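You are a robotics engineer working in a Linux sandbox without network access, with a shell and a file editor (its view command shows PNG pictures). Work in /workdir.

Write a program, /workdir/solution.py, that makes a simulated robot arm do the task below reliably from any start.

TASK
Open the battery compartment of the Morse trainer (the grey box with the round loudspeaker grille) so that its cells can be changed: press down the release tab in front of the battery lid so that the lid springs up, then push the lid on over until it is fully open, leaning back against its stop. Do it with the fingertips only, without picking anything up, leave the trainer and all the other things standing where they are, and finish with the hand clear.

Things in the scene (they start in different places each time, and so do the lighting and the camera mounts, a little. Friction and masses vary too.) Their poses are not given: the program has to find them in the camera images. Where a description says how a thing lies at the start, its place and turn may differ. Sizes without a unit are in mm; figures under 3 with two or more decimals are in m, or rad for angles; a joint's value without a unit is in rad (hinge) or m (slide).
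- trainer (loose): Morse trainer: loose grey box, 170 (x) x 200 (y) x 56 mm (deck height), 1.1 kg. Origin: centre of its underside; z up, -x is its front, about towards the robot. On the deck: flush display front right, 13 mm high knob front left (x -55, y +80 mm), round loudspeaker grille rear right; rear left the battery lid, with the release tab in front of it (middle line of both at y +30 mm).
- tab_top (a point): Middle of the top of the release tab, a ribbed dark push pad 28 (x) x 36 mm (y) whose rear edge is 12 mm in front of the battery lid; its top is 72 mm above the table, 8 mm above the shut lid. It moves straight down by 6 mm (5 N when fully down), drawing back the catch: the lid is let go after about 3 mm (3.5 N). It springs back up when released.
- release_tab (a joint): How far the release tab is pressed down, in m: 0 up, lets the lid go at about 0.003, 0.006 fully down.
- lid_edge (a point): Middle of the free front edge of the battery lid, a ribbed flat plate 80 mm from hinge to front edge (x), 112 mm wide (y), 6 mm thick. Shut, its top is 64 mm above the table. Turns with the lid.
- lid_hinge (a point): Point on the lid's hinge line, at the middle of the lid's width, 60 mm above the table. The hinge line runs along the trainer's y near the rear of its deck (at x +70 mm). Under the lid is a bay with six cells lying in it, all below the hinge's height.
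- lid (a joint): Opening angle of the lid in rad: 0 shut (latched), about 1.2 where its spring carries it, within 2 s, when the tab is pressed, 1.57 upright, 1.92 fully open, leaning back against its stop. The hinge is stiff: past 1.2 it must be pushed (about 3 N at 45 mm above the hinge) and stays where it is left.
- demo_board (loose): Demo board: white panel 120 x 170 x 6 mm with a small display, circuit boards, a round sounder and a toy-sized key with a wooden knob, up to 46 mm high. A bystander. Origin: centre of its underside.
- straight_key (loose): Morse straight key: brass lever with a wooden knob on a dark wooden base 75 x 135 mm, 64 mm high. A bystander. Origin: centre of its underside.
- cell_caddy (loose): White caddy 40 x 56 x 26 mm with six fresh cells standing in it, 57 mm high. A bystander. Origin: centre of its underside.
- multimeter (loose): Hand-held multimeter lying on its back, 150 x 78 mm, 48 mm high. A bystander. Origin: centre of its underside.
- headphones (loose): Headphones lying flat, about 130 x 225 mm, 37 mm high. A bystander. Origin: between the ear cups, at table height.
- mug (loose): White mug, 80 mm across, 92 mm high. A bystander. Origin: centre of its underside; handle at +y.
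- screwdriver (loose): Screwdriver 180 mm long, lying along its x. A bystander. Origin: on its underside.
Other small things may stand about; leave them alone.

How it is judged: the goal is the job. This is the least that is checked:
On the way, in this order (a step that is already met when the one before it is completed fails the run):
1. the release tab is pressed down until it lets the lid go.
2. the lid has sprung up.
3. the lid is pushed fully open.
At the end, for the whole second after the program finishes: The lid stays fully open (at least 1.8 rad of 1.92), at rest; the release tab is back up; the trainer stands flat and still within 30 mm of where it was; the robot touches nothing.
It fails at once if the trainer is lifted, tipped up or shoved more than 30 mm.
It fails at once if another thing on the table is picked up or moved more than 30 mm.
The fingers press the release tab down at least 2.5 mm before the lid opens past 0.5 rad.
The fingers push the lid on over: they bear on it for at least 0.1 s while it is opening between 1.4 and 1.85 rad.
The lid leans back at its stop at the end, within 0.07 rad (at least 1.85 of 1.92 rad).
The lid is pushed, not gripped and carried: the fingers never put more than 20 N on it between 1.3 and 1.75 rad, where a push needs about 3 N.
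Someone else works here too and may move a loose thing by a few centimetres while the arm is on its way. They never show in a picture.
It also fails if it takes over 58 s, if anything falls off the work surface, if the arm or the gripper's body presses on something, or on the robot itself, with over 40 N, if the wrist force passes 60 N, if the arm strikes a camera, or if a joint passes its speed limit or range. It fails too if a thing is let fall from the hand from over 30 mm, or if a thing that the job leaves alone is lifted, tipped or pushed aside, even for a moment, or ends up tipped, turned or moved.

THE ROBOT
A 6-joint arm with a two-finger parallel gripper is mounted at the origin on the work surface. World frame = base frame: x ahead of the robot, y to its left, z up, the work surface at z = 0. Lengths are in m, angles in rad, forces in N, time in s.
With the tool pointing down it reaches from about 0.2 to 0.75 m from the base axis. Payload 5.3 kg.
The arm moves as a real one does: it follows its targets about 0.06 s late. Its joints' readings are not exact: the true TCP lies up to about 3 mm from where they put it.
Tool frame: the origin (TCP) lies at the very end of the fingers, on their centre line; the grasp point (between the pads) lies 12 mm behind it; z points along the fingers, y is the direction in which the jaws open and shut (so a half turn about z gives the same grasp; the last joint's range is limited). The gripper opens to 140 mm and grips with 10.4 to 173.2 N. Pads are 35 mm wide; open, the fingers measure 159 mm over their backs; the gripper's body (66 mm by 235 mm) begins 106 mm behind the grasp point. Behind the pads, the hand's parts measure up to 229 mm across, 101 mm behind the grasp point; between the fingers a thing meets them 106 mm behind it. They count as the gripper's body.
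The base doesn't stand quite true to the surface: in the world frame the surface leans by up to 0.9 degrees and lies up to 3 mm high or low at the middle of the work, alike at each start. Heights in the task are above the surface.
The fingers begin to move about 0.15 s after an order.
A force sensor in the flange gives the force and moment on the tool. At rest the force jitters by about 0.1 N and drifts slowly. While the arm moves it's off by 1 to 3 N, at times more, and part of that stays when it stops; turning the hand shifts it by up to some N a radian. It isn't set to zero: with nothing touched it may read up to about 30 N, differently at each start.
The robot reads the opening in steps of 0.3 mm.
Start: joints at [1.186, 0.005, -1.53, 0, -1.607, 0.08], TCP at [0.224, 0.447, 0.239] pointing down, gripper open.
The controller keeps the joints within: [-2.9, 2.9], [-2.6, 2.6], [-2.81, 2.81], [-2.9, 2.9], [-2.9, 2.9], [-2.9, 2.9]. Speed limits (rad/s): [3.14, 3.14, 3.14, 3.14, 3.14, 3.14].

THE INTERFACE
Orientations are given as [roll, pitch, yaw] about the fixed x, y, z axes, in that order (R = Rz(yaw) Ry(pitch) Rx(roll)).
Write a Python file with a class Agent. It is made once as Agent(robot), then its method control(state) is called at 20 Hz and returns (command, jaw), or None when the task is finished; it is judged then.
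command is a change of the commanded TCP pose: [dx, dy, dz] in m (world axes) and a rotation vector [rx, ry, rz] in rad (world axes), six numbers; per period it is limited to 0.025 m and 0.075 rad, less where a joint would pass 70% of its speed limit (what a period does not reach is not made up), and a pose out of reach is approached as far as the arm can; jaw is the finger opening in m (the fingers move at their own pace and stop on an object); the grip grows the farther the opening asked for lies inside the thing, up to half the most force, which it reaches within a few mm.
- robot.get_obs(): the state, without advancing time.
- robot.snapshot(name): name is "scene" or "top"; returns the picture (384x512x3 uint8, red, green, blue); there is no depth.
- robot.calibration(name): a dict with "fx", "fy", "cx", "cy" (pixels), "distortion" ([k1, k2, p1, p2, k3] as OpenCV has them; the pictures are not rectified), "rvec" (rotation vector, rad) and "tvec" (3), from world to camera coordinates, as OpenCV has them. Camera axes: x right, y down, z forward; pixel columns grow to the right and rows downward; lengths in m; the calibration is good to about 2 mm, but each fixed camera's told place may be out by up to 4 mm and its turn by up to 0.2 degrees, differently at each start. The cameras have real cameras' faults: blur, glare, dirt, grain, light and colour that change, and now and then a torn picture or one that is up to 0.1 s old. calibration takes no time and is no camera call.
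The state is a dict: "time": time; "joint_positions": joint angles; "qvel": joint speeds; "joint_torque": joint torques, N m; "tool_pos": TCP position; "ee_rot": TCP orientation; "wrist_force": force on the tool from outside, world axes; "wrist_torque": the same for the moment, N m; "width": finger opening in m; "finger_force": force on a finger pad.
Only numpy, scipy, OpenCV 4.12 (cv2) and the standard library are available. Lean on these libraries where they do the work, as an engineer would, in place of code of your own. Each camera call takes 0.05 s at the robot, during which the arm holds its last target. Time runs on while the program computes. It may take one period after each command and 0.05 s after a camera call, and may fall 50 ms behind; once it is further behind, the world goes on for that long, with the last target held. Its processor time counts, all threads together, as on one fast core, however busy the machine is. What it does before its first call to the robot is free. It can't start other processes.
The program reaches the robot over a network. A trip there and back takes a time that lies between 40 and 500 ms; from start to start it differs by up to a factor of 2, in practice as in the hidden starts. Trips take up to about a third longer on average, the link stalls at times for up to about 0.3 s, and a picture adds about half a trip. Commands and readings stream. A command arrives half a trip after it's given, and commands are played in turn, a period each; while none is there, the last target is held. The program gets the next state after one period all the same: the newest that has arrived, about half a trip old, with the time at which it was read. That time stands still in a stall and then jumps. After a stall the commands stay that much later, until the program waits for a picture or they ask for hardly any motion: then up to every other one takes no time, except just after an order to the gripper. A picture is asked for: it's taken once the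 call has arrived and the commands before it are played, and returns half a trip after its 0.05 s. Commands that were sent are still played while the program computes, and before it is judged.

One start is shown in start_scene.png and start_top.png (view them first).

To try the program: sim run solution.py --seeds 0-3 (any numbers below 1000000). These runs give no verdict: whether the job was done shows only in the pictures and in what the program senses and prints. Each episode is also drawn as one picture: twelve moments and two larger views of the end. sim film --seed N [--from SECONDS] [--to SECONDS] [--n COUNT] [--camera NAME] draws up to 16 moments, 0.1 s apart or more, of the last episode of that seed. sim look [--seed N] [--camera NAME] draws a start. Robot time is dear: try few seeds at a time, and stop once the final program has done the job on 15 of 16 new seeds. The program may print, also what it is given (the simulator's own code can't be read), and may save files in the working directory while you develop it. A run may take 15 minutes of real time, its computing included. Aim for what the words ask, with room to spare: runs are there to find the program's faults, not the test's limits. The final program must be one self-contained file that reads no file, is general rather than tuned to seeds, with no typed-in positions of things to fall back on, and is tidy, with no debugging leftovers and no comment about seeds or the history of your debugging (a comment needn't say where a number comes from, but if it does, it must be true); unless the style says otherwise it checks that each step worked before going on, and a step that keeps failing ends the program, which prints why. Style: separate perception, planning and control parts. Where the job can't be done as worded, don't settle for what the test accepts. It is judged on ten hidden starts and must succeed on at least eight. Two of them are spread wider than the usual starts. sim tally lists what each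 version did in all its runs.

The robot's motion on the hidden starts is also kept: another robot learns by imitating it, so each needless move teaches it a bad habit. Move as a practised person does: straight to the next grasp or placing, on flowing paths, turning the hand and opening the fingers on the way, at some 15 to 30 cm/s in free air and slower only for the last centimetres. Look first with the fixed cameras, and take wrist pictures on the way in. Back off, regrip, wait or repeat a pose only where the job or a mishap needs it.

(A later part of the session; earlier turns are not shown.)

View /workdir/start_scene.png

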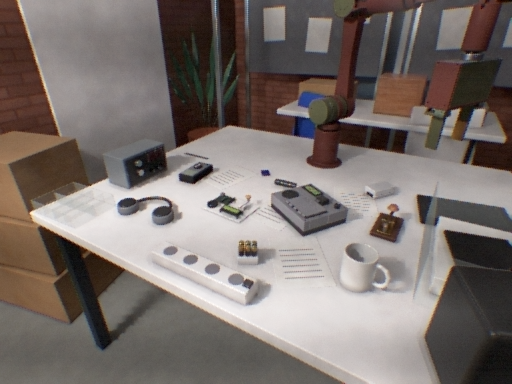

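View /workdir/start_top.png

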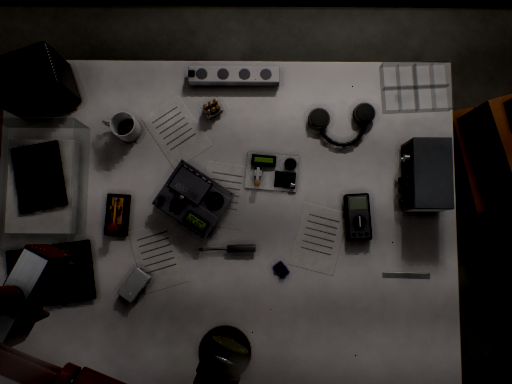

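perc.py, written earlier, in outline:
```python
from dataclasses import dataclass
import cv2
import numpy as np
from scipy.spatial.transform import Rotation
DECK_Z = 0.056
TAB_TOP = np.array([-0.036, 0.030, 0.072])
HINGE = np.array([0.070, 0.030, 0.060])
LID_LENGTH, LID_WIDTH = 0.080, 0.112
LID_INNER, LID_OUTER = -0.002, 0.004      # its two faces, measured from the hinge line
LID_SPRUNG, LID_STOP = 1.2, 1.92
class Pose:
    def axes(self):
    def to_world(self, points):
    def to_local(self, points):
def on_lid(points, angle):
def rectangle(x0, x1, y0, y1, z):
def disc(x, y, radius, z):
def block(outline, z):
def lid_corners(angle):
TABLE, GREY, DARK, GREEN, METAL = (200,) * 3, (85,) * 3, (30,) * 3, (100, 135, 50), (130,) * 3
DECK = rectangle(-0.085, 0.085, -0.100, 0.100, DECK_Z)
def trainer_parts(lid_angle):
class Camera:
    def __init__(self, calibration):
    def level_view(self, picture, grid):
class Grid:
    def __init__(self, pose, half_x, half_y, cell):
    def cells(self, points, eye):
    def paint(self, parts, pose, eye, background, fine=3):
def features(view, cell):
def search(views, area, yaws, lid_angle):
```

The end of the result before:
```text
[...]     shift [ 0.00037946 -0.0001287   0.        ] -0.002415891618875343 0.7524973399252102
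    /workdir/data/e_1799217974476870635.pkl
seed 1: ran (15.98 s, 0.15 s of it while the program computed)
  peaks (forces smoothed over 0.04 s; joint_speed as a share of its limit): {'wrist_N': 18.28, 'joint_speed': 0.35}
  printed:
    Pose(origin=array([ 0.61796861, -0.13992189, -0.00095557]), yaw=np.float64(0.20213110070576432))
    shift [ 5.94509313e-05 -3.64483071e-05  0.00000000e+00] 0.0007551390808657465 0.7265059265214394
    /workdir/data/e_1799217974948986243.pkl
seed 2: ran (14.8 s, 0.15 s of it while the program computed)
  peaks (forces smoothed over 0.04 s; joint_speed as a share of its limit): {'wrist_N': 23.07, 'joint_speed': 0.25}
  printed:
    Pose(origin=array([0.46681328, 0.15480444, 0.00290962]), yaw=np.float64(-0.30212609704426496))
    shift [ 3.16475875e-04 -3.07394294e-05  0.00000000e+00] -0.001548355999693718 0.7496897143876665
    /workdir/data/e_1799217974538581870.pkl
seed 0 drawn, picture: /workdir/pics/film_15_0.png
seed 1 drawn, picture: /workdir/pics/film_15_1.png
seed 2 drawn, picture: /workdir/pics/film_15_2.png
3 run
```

```bash
cd /workdir; python3 -c "import matplotlib; print(matplotlib.__version__)"; cat > dump.py <<'E'
from perc import *
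import pickle,glob,sys
np.set_printoptions(precision=1,suppress=True,floatmode='fixed',linewidth=200)
f=sorted(glob.glob('data/e_*'))[int(sys.argv[1])];d=pickle.load(open(f,'rb'));P=Pose(*d['pose']);f0=d['log'][0][1]['wrist_force']
for i,(ph,st,c) in enumerate(d['log']):
    if len(sys.argv)>2 and ph not in sys.argv[2:]: continue
    print(ph,'%.2f'%st['time'],P.to_local(c)*1e3,P.to_local(st['tool_pos'])*1e3,(st['wrist_force']-f0)@P.axes,'%.1f'%(st['width']*1e3))
E
python3 dump.py 0
```

View /workdir/pics/film_15_0.png

```text
 0.00 [-390.1  132.8  235.5] [-390.1  132.8  235.5] [0.0 0.0 0.0] 140.3
go 0.42 [-389.0  132.5  235.4] [-390.0  132.8  235.4] [-0.1 -0.2 -0.2] 140.3
go 0.47 [-385.9  131.6  235.1] [-390.1  132.8  235.5] [-0.1 -0.1  0.1] 140.3
go 0.52 [-380.8  130.1  234.7] [-389.3  132.7  235.5] [-1.6 -0.0 -0.7] 140.3
go 0.57 [-374.0  128.0  234.1] [-386.3  132.2  235.2] [-2.3  1.6 -1.8] 139.9
go 0.62 [-365.5  125.5  233.4] [-381.1  130.5  234.6] [-2.7  0.6 -0.7] 131.9
go 0.67 [-355.5  122.6  232.4] [-374.0  127.8  233.9] [-2.2  0.7 -0.1] 119.6
go 0.72 [-344.2  119.3  231.3] [-365.2  124.6  233.0] [-2.2 -1.6 -0.8] 105.5
go 0.76 [-331.8  115.6  230.0] [-356.8  122.1  232.3] [-3.4 -2.1  0.6] 93.2
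go 0.82 [-318.4  111.7  228.5] [-343.6  118.3  231.0] [-3.2 -0.1  0.8] 75.8
go 0.87 [-304.2  107.5  226.8] [-331.0  114.7  229.7] [-1.4 -0.7 -1.1] 60.8
go 0.92 [-289.3  103.1  224.8] [-317.5  110.7  228.2] [-0.9 -0.6 -1.9] 45.8
go 0.97 [-274.1   98.6  222.7] [-303.2  106.5  226.5] [-2.0 -1.2 -1.6] 30.7
go 1.02 [-258.5   94.0  220.3] [-288.3  102.2  224.6] [ 0.3  1.0 -0.4] 15.7
go 1.06 [-242.8   89.4  217.8] [-275.6   98.5  222.8] [-1.6  1.0  0.1] 7.7
go 1.12 [-227.1   84.8  214.9] [-257.4   93.1  220.2] [-2.2  0.7 -1.1] 3.7
go 1.17 [-211.5   80.2  211.9] [-241.7   88.5  218.3] [-0.1  0.4 -1.7] 2.7
go 1.22 [-196.2   75.7  208.6] [-226.0   84.0  217.0] [ 0.9  1.1 -1.0] 2.3
go 1.27 [-181.4   71.3  205.1] [-210.4   79.6  215.2] [-1.3 -0.0  0.4] 2.0
go 1.32 [-167.0   67.1  201.4] [-195.1   75.3  212.5] [-2.2 -0.4 -1.0] 2.0
go 1.37 [-153.3   63.1  197.5] [-180.3   70.9  209.3] [-1.8  2.4 -1.3] 2.0
go 1.42 [-140.2   59.2  193.4] [-166.0   66.7  205.7] [-1.1 -0.1 -1.4] 2.0
go 1.47 [-127.9   55.6  189.1] [-152.5   62.4  201.5] [-0.2  0.1 -0.3] 2.0
go 1.52 [-116.4   52.2  184.7] [-139.7   58.3  197.0] [-0.3  1.4  0.1] 2.0
go 1.57 [-105.7   49.1  180.1] [-127.7   54.3  192.2] [-1.4 -0.3 -0.2] 2.0
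go 1.62 [-95.9  46.2 175.3] [-116.5   50.6  187.3] [-0.5  0.5  0.9] 2.0
go 1.67 [-87.1  43.6 170.5] [-106.1   47.3  182.3] [ 0.2 -0.1 -0.2] 2.0
go 1.71 [-79.1  41.2 165.6] [-98.1  44.8 178.2] [ 0.6  0.4 -0.7] 2.0
go 1.77 [-72.0  39.2 160.6] [-87.8  41.8 172.7] [-1.1  1.2 -1.7] 2.0
go 1.82 [-65.8  37.3 155.7] [-79.8  39.8 168.1] [-0.3  0.1 -1.4] 2.0
go 1.86 [-60.5  35.8 150.8] [-73.6  38.5 164.3] [ 1.1 -1.0 -0.5] 2.0
go 1.92 [-55.9  34.4 145.9] [-65.6  37.4 159.2] [1.5 1.1 0.9] 2.0
go 1.97 [-52.1  33.3 141.1] [-59.9  36.4 154.2] [ 1.2  0.3 -0.1] 2.0
go 2.02 [-49.0  32.4 136.5] [-55.2  35.2 148.8] [-0.5 -0.0  0.1] 2.0
go 2.07 [-46.5  31.6 132.1] [-51.5  34.0 143.4] [ 0.0 -1.0 -1.4] 2.0
go 2.11 [-44.6  31.1 127.8] [-49.0  33.1 139.0] [-0.3  0.4 -0.7] 2.0
go 2.16 [-43.1  30.6 123.9] [-46.5  32.3 134.0] [-0.7  0.1 -1.2] 2.0
go 2.22 [-42.1  30.3 120.2] [-44.3  31.5 128.5] [-1.7 -1.4 -0.7] 2.0
go 2.27 [-41.4  30.1 117.0] [-43.0  31.0 124.3] [-1.3 -0.1  0.2] 2.0
go 2.32 [-40.9  30.0 114.1] [-42.0  30.6 120.4] [-0.8  0.5  0.4] 2.0
go 2.37 [-40.7  29.9 111.6] [-41.3  30.4 117.0] [-1.0 -0.7 -1.7] 2.0
go 2.42 [-40.5  29.9 109.6] [-41.0  30.2 114.1] [-0.6  0.0 -0.8] 2.0
go 2.47 [-40.5  29.9 108.2] [-40.7  30.2 111.7] [-0.6  0.4 -0.5] 2.0
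go 2.52 [-40.5  29.9 107.3] [-40.6  30.1 109.8] [-0.5 -0.5 -0.9] 2.0
go 2.56 [-40.5  29.9 107.0] [-40.6  30.1 108.6] [-0.4  0.0 -0.3] 2.0
hover 2.85 [-40.5  29.9 106.5] [-40.5  30.2 107.4] [-0.5 -0.2 -0.5] 2.0
hover 2.90 [-40.4  29.9 105.3] [-40.6  30.2 107.3] [-0.1 -0.0 -0.4] 2.0
hover 2.95 [-40.4  29.9 103.4] [-40.5  30.4 107.1] [0.0 0.6 0.6] 2.0
hover 2.99 [-40.3  29.9 101.0] [-40.3  30.5 106.1] [-0.5 -0.2  0.3] 2.0
hover 3.04 [-40.3  29.9  98.3] [-40.3  30.5 104.3] [-0.6  0.7  0.9] 2.0
hover 3.09 [-40.2  29.9  95.5] [-40.3  30.5 101.8] [-1.0  1.1  0.2] 2.0
hover 3.15 [-40.2  29.9  92.7] [-40.3  30.4  98.5] [-0.4 -0.3 -0.8] 2.0
hover 3.19 [-40.1  30.0  90.0] [-40.3  30.4  96.0] [-0.4 -0.7  0.2] 2.0
hover 3.24 [-40.1  30.0  87.6] [-40.3  30.3  93.1] [-0.2 -0.3  0.3] 2.0
hover 3.29 [-40.0  30.0  85.7] [-40.2  30.2  90.3] [-0.8 -0.1 -0.6] 2.0
hover 3.35 [-40.0  30.0  84.5] [-40.1  30.1  87.5] [-0.7 -1.1 -0.3] 2.0
hover 3.40 [-40.0  30.0  84.0] [-40.1  30.0  85.7] [-1.3 -0.6 -0.3] 2.0
press 3.45 [-40.0  30.0  83.5] [-40.1  30.0  84.5] [-1.4 -0.4 -0.5] 2.0
press 3.50 [-40.0  30.0  83.0] [-40.0  30.1  84.0] [-1.6  0.4 -0.1] 2.0
press 3.55 [-40.0  30.0  82.5] [-39.9  30.2  83.7] [-1.4  0.1 -0.2] 2.0
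press 3.60 [-40.0  30.0  82.0] [-39.8  30.2  83.3] [-1.7 -0.0 -0.7] 2.0
press 3.64 [-40.0  30.0  81.5] [-39.9  30.2  82.9] [-1.0 -0.5 -1.0] 2.0
press 3.69 [-40.0  30.0  81.0] [-39.8  30.3  82.5] [-1.1 -0.2 -0.6] 2.0
press 3.75 [-40.0  30.0  80.5] [-39.9  30.2  81.9] [-1.1  0.2 -1.2] 2.0
press 3.80 [-40.0  30.0  80.0] [-39.9  30.3  81.4] [-0.6 -0.4 -0.3] 2.0
press 3.85 [-40.0  30.0  79.5] [-39.8  30.2  80.9] [-0.7 -0.5  0.0] 2.0
press 3.90 [-40.0  30.0  79.0] [-39.9  30.2  80.4] [-0.5 -0.6 -0.6] 2.0
press 3.95 [-40.0  30.0  78.5] [-39.9  30.2  79.9] [-1.2 -0.1 -0.3] 2.0
press 3.99 [-40.0  30.0  78.0] [-39.9  30.2  79.4] [-1.5  0.4  0.3] 2.0
press 4.05 [-40.0  30.0  77.5] [-39.9  30.2  78.9] [-1.2  0.4 -0.3] 2.0
press 4.10 [-40.0  30.0  77.0] [-39.9  30.2  78.4] [-1.0  0.1 -0.2] 2.0
press 4.15 [-40.0  30.0  76.5] [-39.9  30.2  77.9] [-1.0  0.4 -0.1] 2.0
press 4.20 [-40.0  30.0  76.0] [-39.9  30.2  77.4] [-0.8  0.4  0.1] 2.0
press 4.25 [-40.0  30.0  75.5] [-39.9  30.2  76.8] [-0.0  0.2  0.2] 2.0
press 4.29 [-40.0  30.0  75.0] [-39.9  30.2  76.4] [-0.6  0.2 -0.5] 2.0
press 4.35 [-40.0  30.0  74.5] [-39.9  30.2  75.9] [-0.6 -0.5 -1.3] 2.0
press 4.40 [-40.0  30.0  74.0] [-39.9  30.2  75.3] [-1.4 -0.3 -0.9] 2.0
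press 4.45 [-40.0  30.0  73.5] [-39.9  30.2  74.8] [-0.6  0.1 -1.0] 2.0
press 4.50 [-40.0  30.0  73.0] [-39.9  30.2  74.4] [-0.3 -0.1 -0.2] 2.0
press 4.55 [-40.0  30.0  72.5] [-39.9  30.2  73.9] [-0.5  0.3 -0.1] 2.0
press 4.59 [-40.0  30.0  72.0] [-39.9  30.2  73.4] [-0.5 -0.1 -0.4] 2.0
press 4.65 [-40.0  30.0  71.5] [-39.9  30.2  72.8] [-0.8 -0.2 -0.4] 2.0
press 4.69 [-40.0  30.0  71.0] [-39.9  30.2  72.5] [-1.1 -0.5 -0.0] 2.0
press 4.74 [-40.0  30.0  70.5] [-39.9  30.2  72.0] [-1.1 -0.6  1.6] 2.0
press 4.79 [-40.0  30.0  70.0] [-39.9  30.2  71.6] [-1.6 -0.9  2.1] 2.0
press 4.84 [-40.0  30.0  69.5] [-39.9  30.2  71.2] [-1.6 -0.7  2.7] 2.0
press 4.90 [-40.0  30.0  69.0] [-39.9  30.2  70.6] [-1.7 -0.7  2.6] 2.0
press 4.95 [-40.0  30.0  68.5] [-39.9  30.2  70.1] [-1.9 -0.3  2.4] 2.0
press 5.00 [-40.0  30.0  68.0] [-39.9  30.2  69.6] [-2.2 -0.9  2.9] 2.0
press 5.05 [-40.0  30.0  67.5] [-39.9  30.2  69.1] [-2.1 -0.8  3.1] 2.0
press 5.10 [-40.0  30.0  67.0] [-39.9  30.2  68.5] [-2.6 -0.9  3.0] 2.0
press 5.14 [-40.0  30.0  66.5] [-39.9  30.2  68.1] [-2.6 -1.3  2.7] 2.0
press 5.20 [-40.0  30.0  66.0] [-39.9  30.2  67.5] [-2.8 -1.5  3.9] 2.0
press 5.25 [-40.0  30.0  65.5] [-39.9  30.2  67.0] [-2.5 -1.8  4.4] 2.0
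press 5.30 [-40.0  30.0  65.0] [-39.9  30.2  66.5] [-2.4 -0.4  4.1] 2.0
press 5.35 [-40.0  30.0  64.5] [-39.9  30.2  66.0] [-3.1 -0.1  5.0] 2.0
press 5.40 [-40.0  30.0  64.0] [-39.9  30.2  65.8] [-5.1 -1.4 12.2] 2.0
held 5.45 [-40.0  30.0  64.0] [-39.9  30.2  65.7] [-6.0 -2.5 16.0] 2.0
held 5.50 [-40.0  30.0  64.0] [-39.9  30.2  65.7] [-6.6 -3.0 17.4] 2.0
held 5.55 [-40.0  30.0  64.0] [-39.9  30.3  65.8] [-6.3 -3.0 17.9] 2.0
held 5.60 [-40.0  30.0  64.0] [-39.9  30.2  65.7] [-6.4 -3.2 17.5] 2.0
up 5.65 [-40.0  30.0  65.0] [-39.9  30.2  65.7] [-6.6 -2.8 17.8] 2.0
up 5.70 [-40.0  30.0  67.8] [-39.9  30.2  65.7] [-6.7 -2.8 17.6] 2.0
up 5.75 [-39.8  30.0  72.0] [-39.9  30.2  65.7] [-6.3 -2.9 17.4] 2.0
up 5.80 [-39.4  30.0  77.2] [-39.9  30.2  65.8] [-4.1 -0.8  9.7] 2.0
up 5.85 [-38.6  30.0  83.1] [-39.9  30.2  67.3] [-0.0  2.5  2.1] 2.0
up 5.89 [-37.3  30.0  89.3] [-40.0  30.1  69.9] [1.7 1.2 0.6] 2.0
up 5.94 [-35.5  30.0  95.3] [-40.2  29.2  74.9] [-0.2  0.1 -1.7] 2.0
up 6.00 [-33.0  30.0 101.0] [-39.3  28.6  82.4] [-0.8  1.2 -1.0] 2.0
up 6.04 [-30.0  30.0 106.0] [-37.6  28.9  88.4] [-0.7 -0.5  0.1] 2.0
up 6.10 [-26.4  30.0 110.3] [-34.1  29.6  96.7] [-1.3  1.3  0.3] 2.0
up 6.15 [-22.4  30.0 113.7] [-30.4  30.0 103.6] [-1.6  0.7  0.3] 2.0
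up 6.20 [-18.1  30.0 116.2] [-26.2  30.6 110.4] [-0.9 -0.1  0.1] 2.0
up 6.25 [-13.7  30.0 118.0] [-21.5  31.2 116.2] [-1.9 -0.4  1.6] 2.0
up 6.30 [ -9.5  30.0 119.1] [-16.7  31.4 120.0] [-1.7 -1.1  1.2] 2.0
up 6.34 [ -5.7  30.0 119.7] [-13.0  31.4 121.8] [-0.7 -0.1  0.9] 2.0
up 6.40 [ -2.7  30.0 119.9] [ -8.1  31.2 122.9] [-0.7 -0.4 -0.2] 2.0
up 6.45 [ -0.7  30.0 120.0] [ -4.5  30.9 122.9] [-0.7  0.4 -0.2] 2.0
up 6.50 [  0.0  30.0 120.0] [ -1.8  30.6 122.5] [-0.9 -0.8 -0.3] 2.0
sprung 6.67 [  0.0  30.0 120.0] [  0.3  30.1 120.9] [-1.2  0.3 -0.1] 2.0
sprung 6.72 [  0.0  30.0 120.0] [  0.3  30.0 120.8] [-0.8  0.6 -0.3] 2.0
sprung 6.78 [  0.0  30.0 120.0] [  0.3  30.0 120.7] [-1.2  0.3 -0.5] 2.0
sprung 6.83 [  0.0  30.0 120.0] [  0.3  30.0 120.6] [-1.2  0.6 -0.4] 2.0
sprung 6.88 [  0.0  30.0 120.0] [  0.3  30.0 120.6] [-1.5  0.4 -0.6] 2.0
sprung 6.92 [  0.0  30.0 120.0] [  0.3  30.0 120.5] [-1.7  0.8 -0.5] 2.0
sprung 6.97 [  0.0  30.0 120.0] [  0.3  30.0 120.5] [-1.6  0.6 -0.4] 2.0
sprung 7.03 [  0.0  30.0 120.0] [  0.3  30.0 120.4] [-1.4  0.5 -0.7] 2.0
sprung 7.08 [  0.0  30.0 120.0] [  0.3  30.0 120.4] [-1.5  0.5 -0.5] 2.0
sprung 7.12 [  0.0  30.0 120.0] [  0.3  30.0 120.4] [-1.6  0.2 -0.5] 2.0
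sprung 7.17 [  0.0  30.0 120.0] [  0.3  30.0 120.4] [-1.8  0.6 -0.6] 2.0
sprung 7.22 [  0.0  30.0 120.0] [  0.3  30.0 120.4] [-1.7  0.4 -0.5] 2.0
sprung 7.28 [  0.0  30.0 120.0] [  0.3  30.0 120.4] [-1.5  0.6 -0.7] 2.0
sprung 7.33 [  0.0  30.0 120.0] [  0.3  30.0 120.4] [-1.4  0.7 -0.4] 2.0
sprung 7.38 [  0.0  30.0 120.0] [  0.3  30.0 120.4] [-1.2  0.7 -0.6] 2.0
sprung 7.42 [  0.0  30.0 120.0] [  0.3  30.0 120.4] [-1.6  0.5 -0.8] 2.0
push 7.70 [  2.0  30.0 120.0] [  0.2  30.0 120.4] [-1.5  0.4 -0.4] 2.0
push 7.76 [  4.0  30.0 120.0] [  0.5  30.2 120.4] [-1.9  0.1 -0.1] 2.0
push 7.81 [  6.0  30.0 120.0] [  1.8  31.0 120.4] [-1.0  0.7 -0.7] 2.0
push 7.86 [  8.0  30.0 120.0] [  3.4  31.1 120.4] [-0.3  0.2  0.7] 2.0
push 7.91 [ 10.0  30.0 120.0] [  5.3  31.1 120.4] [-1.1  1.0  0.1] 2.0
push 7.95 [ 12.0  30.0 120.0] [  7.0  31.1 120.4] [-1.6 -0.1 -0.2] 2.0
push 8.01 [ 14.0  30.0 120.0] [  9.5  31.1 120.4] [-1.2 -0.4 -0.3] 2.0
push 8.06 [ 16.0  30.0 120.0] [ 11.7  31.0 120.4] [-0.6  0.7 -0.8] 2.0
push 8.11 [ 18.0  30.0 120.0] [ 13.8  30.8 120.4] [-0.7  0.2 -0.1] 2.0
push 8.16 [ 20.0  30.0 120.0] [ 15.9  30.7 120.4] [-1.0 -0.4 -0.6] 2.0
push 8.21 [ 22.0  30.0 120.0] [ 18.1  30.6 120.4] [-2.1 -0.4  0.6] 2.0
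push 8.25 [ 24.0  30.0 120.0] [ 19.8  30.5 120.4] [-0.8 -1.0 -0.0] 2.0
push 8.30 [ 26.0  30.0 120.0] [ 21.9  30.4 120.4] [-0.6 -0.2 -0.1] 2.0
push 8.36 [ 28.0  30.0 120.0] [ 24.3  30.4 120.4] [-0.5 -1.4 -0.3] 2.0
push 8.41 [ 30.0  30.0 120.0] [ 26.3  30.3 120.4] [-1.4 -0.2 -0.2] 2.0
push 8.46 [ 32.0  30.0 120.0] [ 28.4  30.3 120.4] [-1.0  0.0 -0.1] 2.0
push 8.50 [ 34.0  30.0 120.0] [ 30.1  30.3 120.5] [-0.7  0.7 -0.4] 2.0
push 8.55 [ 36.0  30.0 120.0] [ 32.1  30.3 120.5] [-1.1  0.2 -0.6] 2.0
push 8.60 [ 38.0  30.0 120.0] [ 34.1  30.3 120.5] [-0.2 -0.7 -1.0] 2.0
push 8.66 [ 40.0  30.0 120.0] [ 36.4  30.3 120.5] [-1.6 -1.2 -0.1] 2.0
push 8.71 [ 42.0  30.0 120.0] [ 38.4  30.3 120.5] [-1.5 -0.6  1.2] 2.0
push 8.75 [ 44.0  30.0 120.0] [ 40.0  30.3 120.5] [-1.1  0.8  0.2] 2.0
push 8.81 [ 46.0  30.0 120.0] [ 42.3  30.3 120.5] [-1.7  0.2  0.1] 2.0
push 8.86 [ 48.0  30.0 120.0] [ 44.3  30.3 120.5] [-2.0 -0.2  0.2] 2.0
push 8.91 [ 50.0  30.0 120.0] [ 46.4  30.3 120.5] [-1.5 -0.7  0.7] 2.0
push 8.96 [ 52.0  30.0 120.0] [ 48.3  30.3 120.5] [-1.8 -1.5  0.6] 2.0
push 9.01 [ 54.0  30.0 120.0] [ 50.4  30.4 120.5] [-2.1 -0.7  1.1] 2.0
push 9.06 [ 56.0  30.0 120.0] [ 52.4  30.3 120.5] [-2.8 -1.0  0.5] 2.0
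push 9.11 [ 58.0  30.0 120.0] [ 54.4  30.3 120.5] [-2.1 -0.7  0.2] 2.0
push 9.16 [ 60.0  30.0 120.0] [ 56.4  30.3 120.5] [-1.6  0.6  0.8] 2.0
push 9.21 [ 62.0  30.0 120.0] [ 58.4  30.3 120.5] [-2.1 -1.1  0.5] 2.0
push 9.26 [ 64.0  30.0 120.0] [ 60.4  30.3 120.5] [-2.0 -0.2  1.6] 2.0
push 9.31 [ 66.0  30.0 120.0] [ 62.4  30.3 120.5] [-1.6 -0.7  0.5] 2.0
push 9.35 [ 66.5  30.0 120.0] [ 64.0  30.3 120.5] [-0.9  0.6  0.0] 2.0
push 9.41 [ 67.0  30.0 120.0] [ 66.0  30.3 120.4] [-1.8 -0.1  0.6] 2.0
push 9.45 [ 67.5  30.0 120.0] [ 66.7  30.3 120.3] [-1.9 -0.0  0.1] 2.0
push 9.45 [ 68.0  30.0 120.0] [ 66.7  30.3 120.3] [-1.9 -0.0  0.1] 2.0
push 9.56 [ 68.5  30.0 120.0] [ 67.5  30.3 120.3] [-1.2  0.2 -0.6] 2.0
push 9.61 [ 69.0  30.0 120.0] [ 67.6  30.3 120.3] [-1.6 -0.2 -0.5] 2.0
push 9.66 [ 69.5  30.0 120.0] [ 67.9  30.3 120.3] [-1.6 -0.7 -0.9] 2.0
push 9.71 [ 70.0  30.0 120.0] [ 68.4  30.3 120.3] [-1.9 -0.5 -1.5] 2.0
push 9.76 [ 70.5  30.0 120.0] [ 68.9  30.3 120.2] [-1.5 -0.4 -1.3] 2.0
push 9.81 [ 71.0  30.0 120.0] [ 69.4  30.3 120.3] [-1.6 -0.6 -1.0] 2.0
push 9.85 [ 71.5  30.0 120.0] [ 69.8  30.2 120.2] [-1.5  0.1 -0.5] 2.0
push 9.91 [ 72.0  30.0 120.0] [ 70.4  30.2 120.3] [-2.1 -0.4 -0.5] 2.0
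push 9.96 [ 72.5  30.0 120.0] [ 70.9  30.2 120.3] [-2.0 -1.0 -0.6] 2.0
push 10.00 [ 73.0  30.0 120.0] [ 71.4  30.2 120.3] [-2.1 -0.8 -1.1] 2.0
push 10.06 [ 73.5  30.0 120.0] [ 72.0  30.2 120.4] [-2.3  0.5 -0.8] 2.0
push 10.10 [ 74.0  30.0 120.0] [ 72.4  30.3 120.4] [-2.2  0.2 -0.4] 2.0
push 10.16 [ 74.5  30.0 120.0] [ 73.0  30.3 120.4] [-2.2  0.7 -0.9] 2.0
push 10.21 [ 75.0  30.0 120.0] [ 73.5  30.3 120.4] [-2.4 -0.1 -1.3] 2.0
push 10.26 [ 75.5  30.0 120.0] [ 74.0  30.2 120.4] [-2.4 -0.4 -1.3] 2.0
push 10.31 [ 76.0  30.0 120.0] [ 74.5  30.2 120.4] [-1.7 -0.7 -1.1] 2.0
push 10.35 [ 76.5  30.0 120.0] [ 75.0  30.3 120.4] [-2.0 -0.7 -1.1] 2.0
push 10.41 [ 77.0  30.0 120.0] [ 75.5  30.3 120.4] [-2.7  0.0 -0.9] 2.0
push 10.46 [ 77.5  30.0 120.0] [ 76.1  30.3 120.5] [-2.3  0.4 -1.4] 2.0
push 10.51 [ 78.0  30.0 120.0] [ 76.6  30.3 120.5] [-2.5  0.3 -1.0] 2.0
push 10.56 [ 78.5  30.0 120.0] [ 77.1  30.3 120.4] [-2.7  0.2 -0.9] 2.0
push 10.61 [ 79.0  30.0 120.0] [ 77.6  30.3 120.5] [-2.1 -0.2 -1.0] 2.0
push 10.66 [ 79.5  30.0 120.0] [ 78.1  30.3 120.4] [-1.3 -0.3 -0.7] 2.0
push 10.71 [ 80.0  30.0 120.0] [ 78.6  30.3 120.5] [-2.1 -0.2 -0.5] 2.0
push 10.76 [ 80.5  30.0 120.0] [ 79.1  30.3 120.4] [-2.8 -0.6 -0.3] 2.0
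push 10.81 [ 81.0  30.0 120.0] [ 79.5  30.3 120.4] [-2.6 -0.4 -0.4] 2.0
push 10.85 [ 81.5  30.0 120.0] [ 80.0  30.3 120.4] [-2.8 -0.1 -0.7] 2.0
push 10.90 [ 82.0  30.0 120.0] [ 80.5  30.3 120.4] [-2.4  0.3 -0.6] 2.0
push 10.96 [ 82.5  30.0 120.0] [ 81.1  30.3 120.5] [-2.3  0.4 -1.6] 2.0
push 11.00 [ 83.0  30.0 120.0] [ 81.5  30.3 120.5] [-2.5  0.7 -2.0] 2.0
push 11.06 [ 83.5  30.0 120.0] [ 82.3  30.2 120.5] [-2.1  0.3 -1.0] 2.0
push 11.10 [ 84.0  30.0 120.0] [ 82.8  30.1 120.5] [-2.4 -0.6 -1.6] 2.0
push 11.15 [ 84.5  30.0 120.0] [ 83.3  30.1 120.5] [-3.1 -0.3 -1.8] 2.0
push 11.21 [ 85.0  30.0 120.0] [ 83.7  30.0 120.5] [-4.6 -0.0 -1.5] 2.0
push 11.25 [ 85.5  30.0 120.0] [ 84.0  29.9 120.4] [-4.9 -0.8 -0.8] 2.0
push 11.31 [ 86.0  30.0 120.0] [ 84.5  29.8 120.4] [-5.2 -1.3 -0.8] 2.0
push 11.36 [ 86.5  30.0 120.0] [ 85.0  29.8 120.4] [-5.4 -1.2 -0.9] 2.0
push 11.41 [ 87.0  30.0 120.0] [ 85.6  29.8 120.4] [-4.5 -1.2 -1.1] 2.0
push 11.46 [ 87.5  30.0 120.0] [ 86.1  29.9 120.4] [-4.0 -0.8 -1.2] 2.0
push 11.51 [ 88.0  30.0 120.0] [ 86.7  29.9 120.4] [-4.6 -0.6 -1.5] 2.0
push 11.56 [ 88.5  30.0 120.0] [ 87.2  29.9 120.4] [-4.7 -0.6 -0.6] 2.0
push 11.61 [ 89.0  30.0 120.0] [ 87.8  29.9 120.4] [-4.8 -0.7 -0.6] 2.0
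push 11.66 [ 89.5  30.0 120.0] [ 88.3  30.0 120.4] [-4.4 -0.7 -0.4] 2.0
push 11.71 [ 90.0  30.0 120.0] [ 88.8  30.0 120.4] [-4.0 -0.5 -0.7] 2.0
push 11.76 [ 90.5  30.0 120.0] [ 89.3  30.0 120.4] [-4.1 -0.9 -0.6] 2.0
back 11.81 [ 89.8  30.0 120.1] [ 89.8  30.0 120.4] [-4.0 -0.5 -1.3] 2.0
back 11.86 [ 87.7  30.0 120.4] [ 90.3  30.0 120.4] [-4.1 -0.5 -1.3] 2.0
back 11.90 [ 84.4  30.0 121.0] [ 90.6  30.0 120.4] [-1.5 -0.0 -1.7] 2.0
back 11.95 [ 79.8  30.0 121.8] [ 90.6  30.0 120.4] [-2.2 -0.2 -1.8] 2.0
back 12.00 [ 74.2  30.0 123.0] [ 90.4  29.8 120.4] [ 1.9  0.6 -0.8] 2.0
back 12.05 [ 67.5  30.0 124.6] [ 88.0  29.1 120.3] [ 0.9  0.0 -1.8] 2.0
back 12.11 [ 59.8  30.0 126.6] [ 82.4  28.3 120.7] [ 1.2  0.0 -0.5] 2.0
back 12.15 [ 51.3  30.0 129.2] [ 77.2  28.0 121.5] [ 2.3  0.1 -1.6] 2.0
back 12.21 [ 41.9  30.0 132.3] [ 68.6  27.9 123.5] [ 0.8 -1.2 -0.4] 2.0
back 12.26 [ 31.9  30.0 136.0] [ 60.4  28.2 125.9] [-1.6  1.2 -1.3] 2.0
back 12.31 [ 21.2  30.0 140.2] [ 51.9  28.8 128.9] [ 0.3  0.1 -0.7] 2.0
back 12.36 [ 10.1  30.0 145.0] [ 43.1  29.7 132.3] [ 0.2  1.1 -1.8] 2.0
back 12.41 [ -1.3  30.0 150.2] [ 33.5  30.5 136.2] [-1.1  1.0 -1.9] 2.0
back 12.46 [-12.8  30.0 155.8] [ 22.8  30.7 140.7] [-1.7  0.1  0.2] 2.0
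back 12.51 [-24.3  30.0 161.7] [ 11.6  30.8 145.6] [-1.9  1.7 -1.7] 2.0
back 12.56 [-35.6  30.0 167.7] [  0.1  30.9 150.9] [-1.6  1.8 -1.2] 2.0
back 12.61 [-46.4  30.0 173.8] [-11.4  31.0 156.7] [-1.8  1.2 -0.5] 2.0
back 12.65 [-56.6  30.0 179.6] [-21.1  31.1 161.7] [-0.4  0.5 -0.2] 2.0
back 12.70 [-65.8  30.0 185.1] [-32.4  31.2 167.8] [-0.4 -1.6 -0.4] 2.0
back 12.76 [-73.9  30.0 190.0] [-45.0  31.3 175.0] [-1.5 -0.0  0.2] 2.0
back 12.81 [-80.6  30.0 194.1] [-55.0  31.4 181.0] [-2.2  0.2  0.1] 2.0
back 12.86 [-85.7  30.0 197.3] [-64.1  31.5 186.5] [-1.6 -0.8 -0.4] 2.0
back 12.90 [-88.9  30.0 199.3] [-70.9  31.5 190.7] [-1.9 -0.2 -0.6] 2.0
back 12.96 [-90.0  30.0 200.0] [-79.0  31.2 195.5] [-1.1 -0.4  1.4] 2.0
Traceback (most recent call last):
  File "<string>", line 1, in <module>
    import matplotlib; print(matplotlib.__version__)
    ^^^^^^^^^^^^^^^^^
ModuleNotFoundError: No module named 'matplotlib'
```

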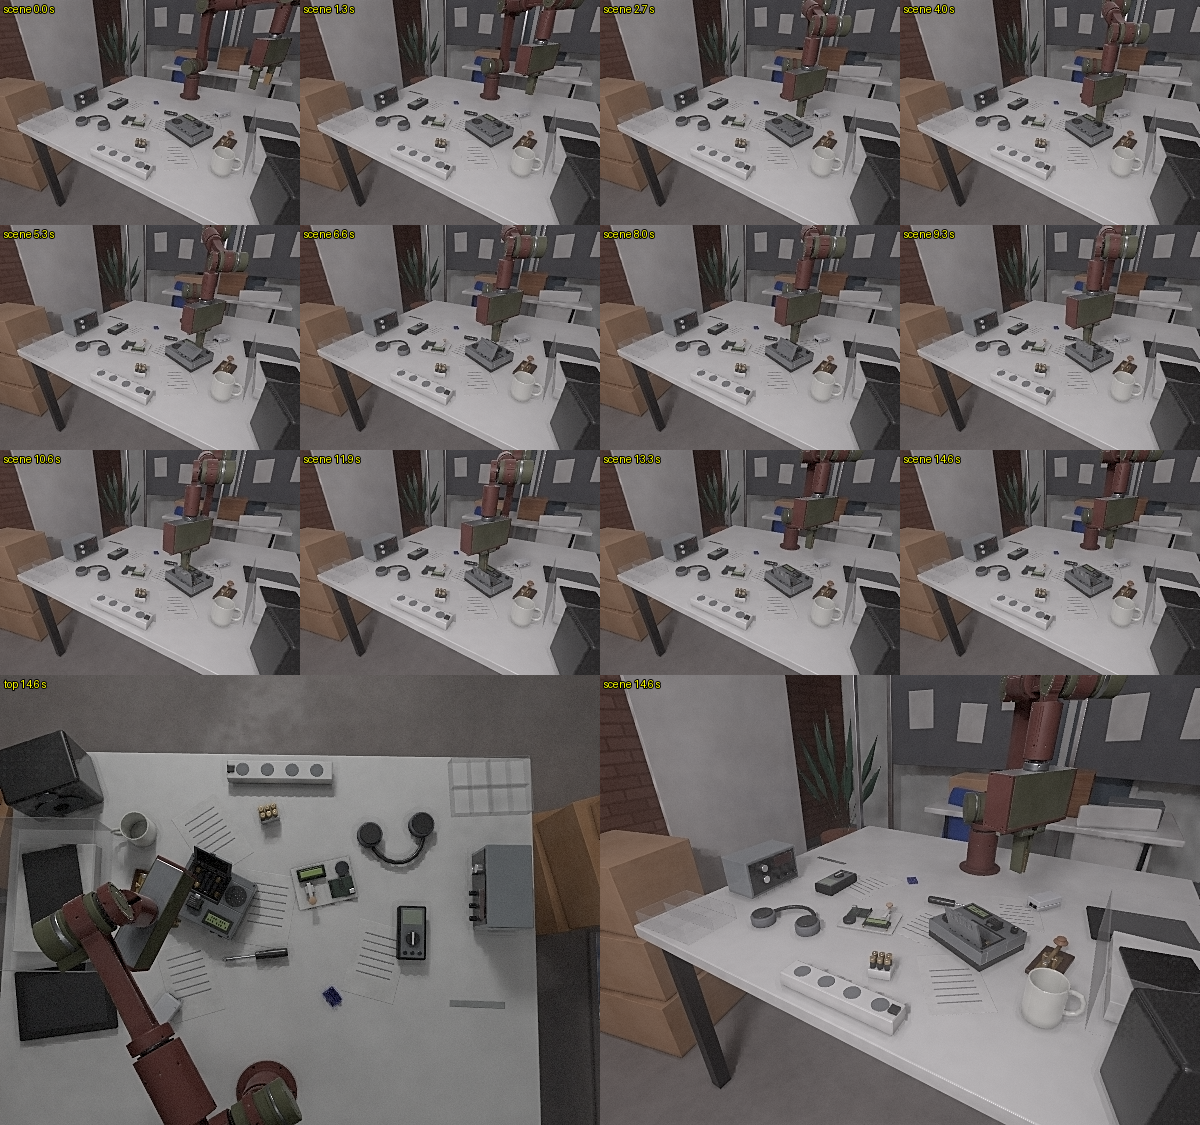

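```bash
cd /workdir; cat > plot.py <<'E'
from perc import *
import pickle,glob,sys
fs=sorted(glob.glob('data/e_*'))[int(sys.argv[1]):int(sys.argv[2])];R=[]
for f in fs:
    d=pickle.load(open(f,'rb'));P=Pose(*d['pose']);row=[]
    for phs,ax,lo,hi,W in((('press','held'),2,90,60,500),(('push','back'),0,-10,100,1100)):
        L=[(P.to_local(st['tool_pos'])*1e3,st['wrist_force']@P.axes) for ph,st,c in d['log'] if ph in phs]
        im=np.full((240,W,3),255,'u1')
        if L:
          X=np.array([l[0][ax] for l in L]);F=np.array([l[1] for l in L]);F-=F[:4].mean(0)
          for k in range(-8,9): cv2.line(im,(0,120-k*14),(W,120-k*14),(120,)*3 if k==0 else (225,)*3)
          for k in range(min(lo,hi),max(lo,hi),5): u=int((k-lo)/(hi-lo)*W);cv2.line(im,(u,0),(u,240),(225,)*3);cv2.putText(im,str(k),(u,235),0,.35,0)
          for j,col in((0,(0,0,255)),(2,(255,0,0))):
            p=np.c_[(X-lo)/(hi-lo)*W,120-F[:,j]*14].astype('i');cv2.polylines(im,[p],False,col)
            for q in p:cv2.circle(im,tuple(map(int,q)),2,col,-1)
        cv2.rectangle(im,(0,0),(W-1,239),0);row.append(im)
    R.append(np.hstack(row))
cv2.imwrite('plot.png',np.vstack(R))
E
python3 plot.py 0 3
cat > pics.py <<'E'
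from perc import *
import pickle,glob,sys
fs=sorted(glob.glob('data/e_*'))[int(sys.argv[1]):int(sys.argv[2])];R=[]
for f in fs:
    d=pickle.load(open(f,'rb'));P=Pose(*d['pose']);row={'top':[],'scene':[]}
    for ph,n,im,st in d['pics']:
        c=Camera(d['cal'][n]);q=c.matrix@(c.rotation@P.to_world([0,0,.08])+c.shift);u,v=(q[:2]/q[2]).astype(int)
        a=im[v-50:v+50,u-50:u+50].astype('f');a=255*np.clip(a/np.percentile(a,95),0,1)**.7
        a=cv2.resize(a.astype('u1'),(320,320),interpolation=cv2.INTER_CUBIC);cv2.putText(a,'%s %.1f'%(ph,st['time']),(3,14),0,.5,(255,0,0));row[n].append(a)
    for n in row:R.append(np.hstack((row[n]+[a*0]*5)[:5]))
cv2.imwrite('z.png',np.vstack(R)[...,::-1])
E
python3 pics.py 0 2
```

View /workdir/plot.png

View /workdir/z.png

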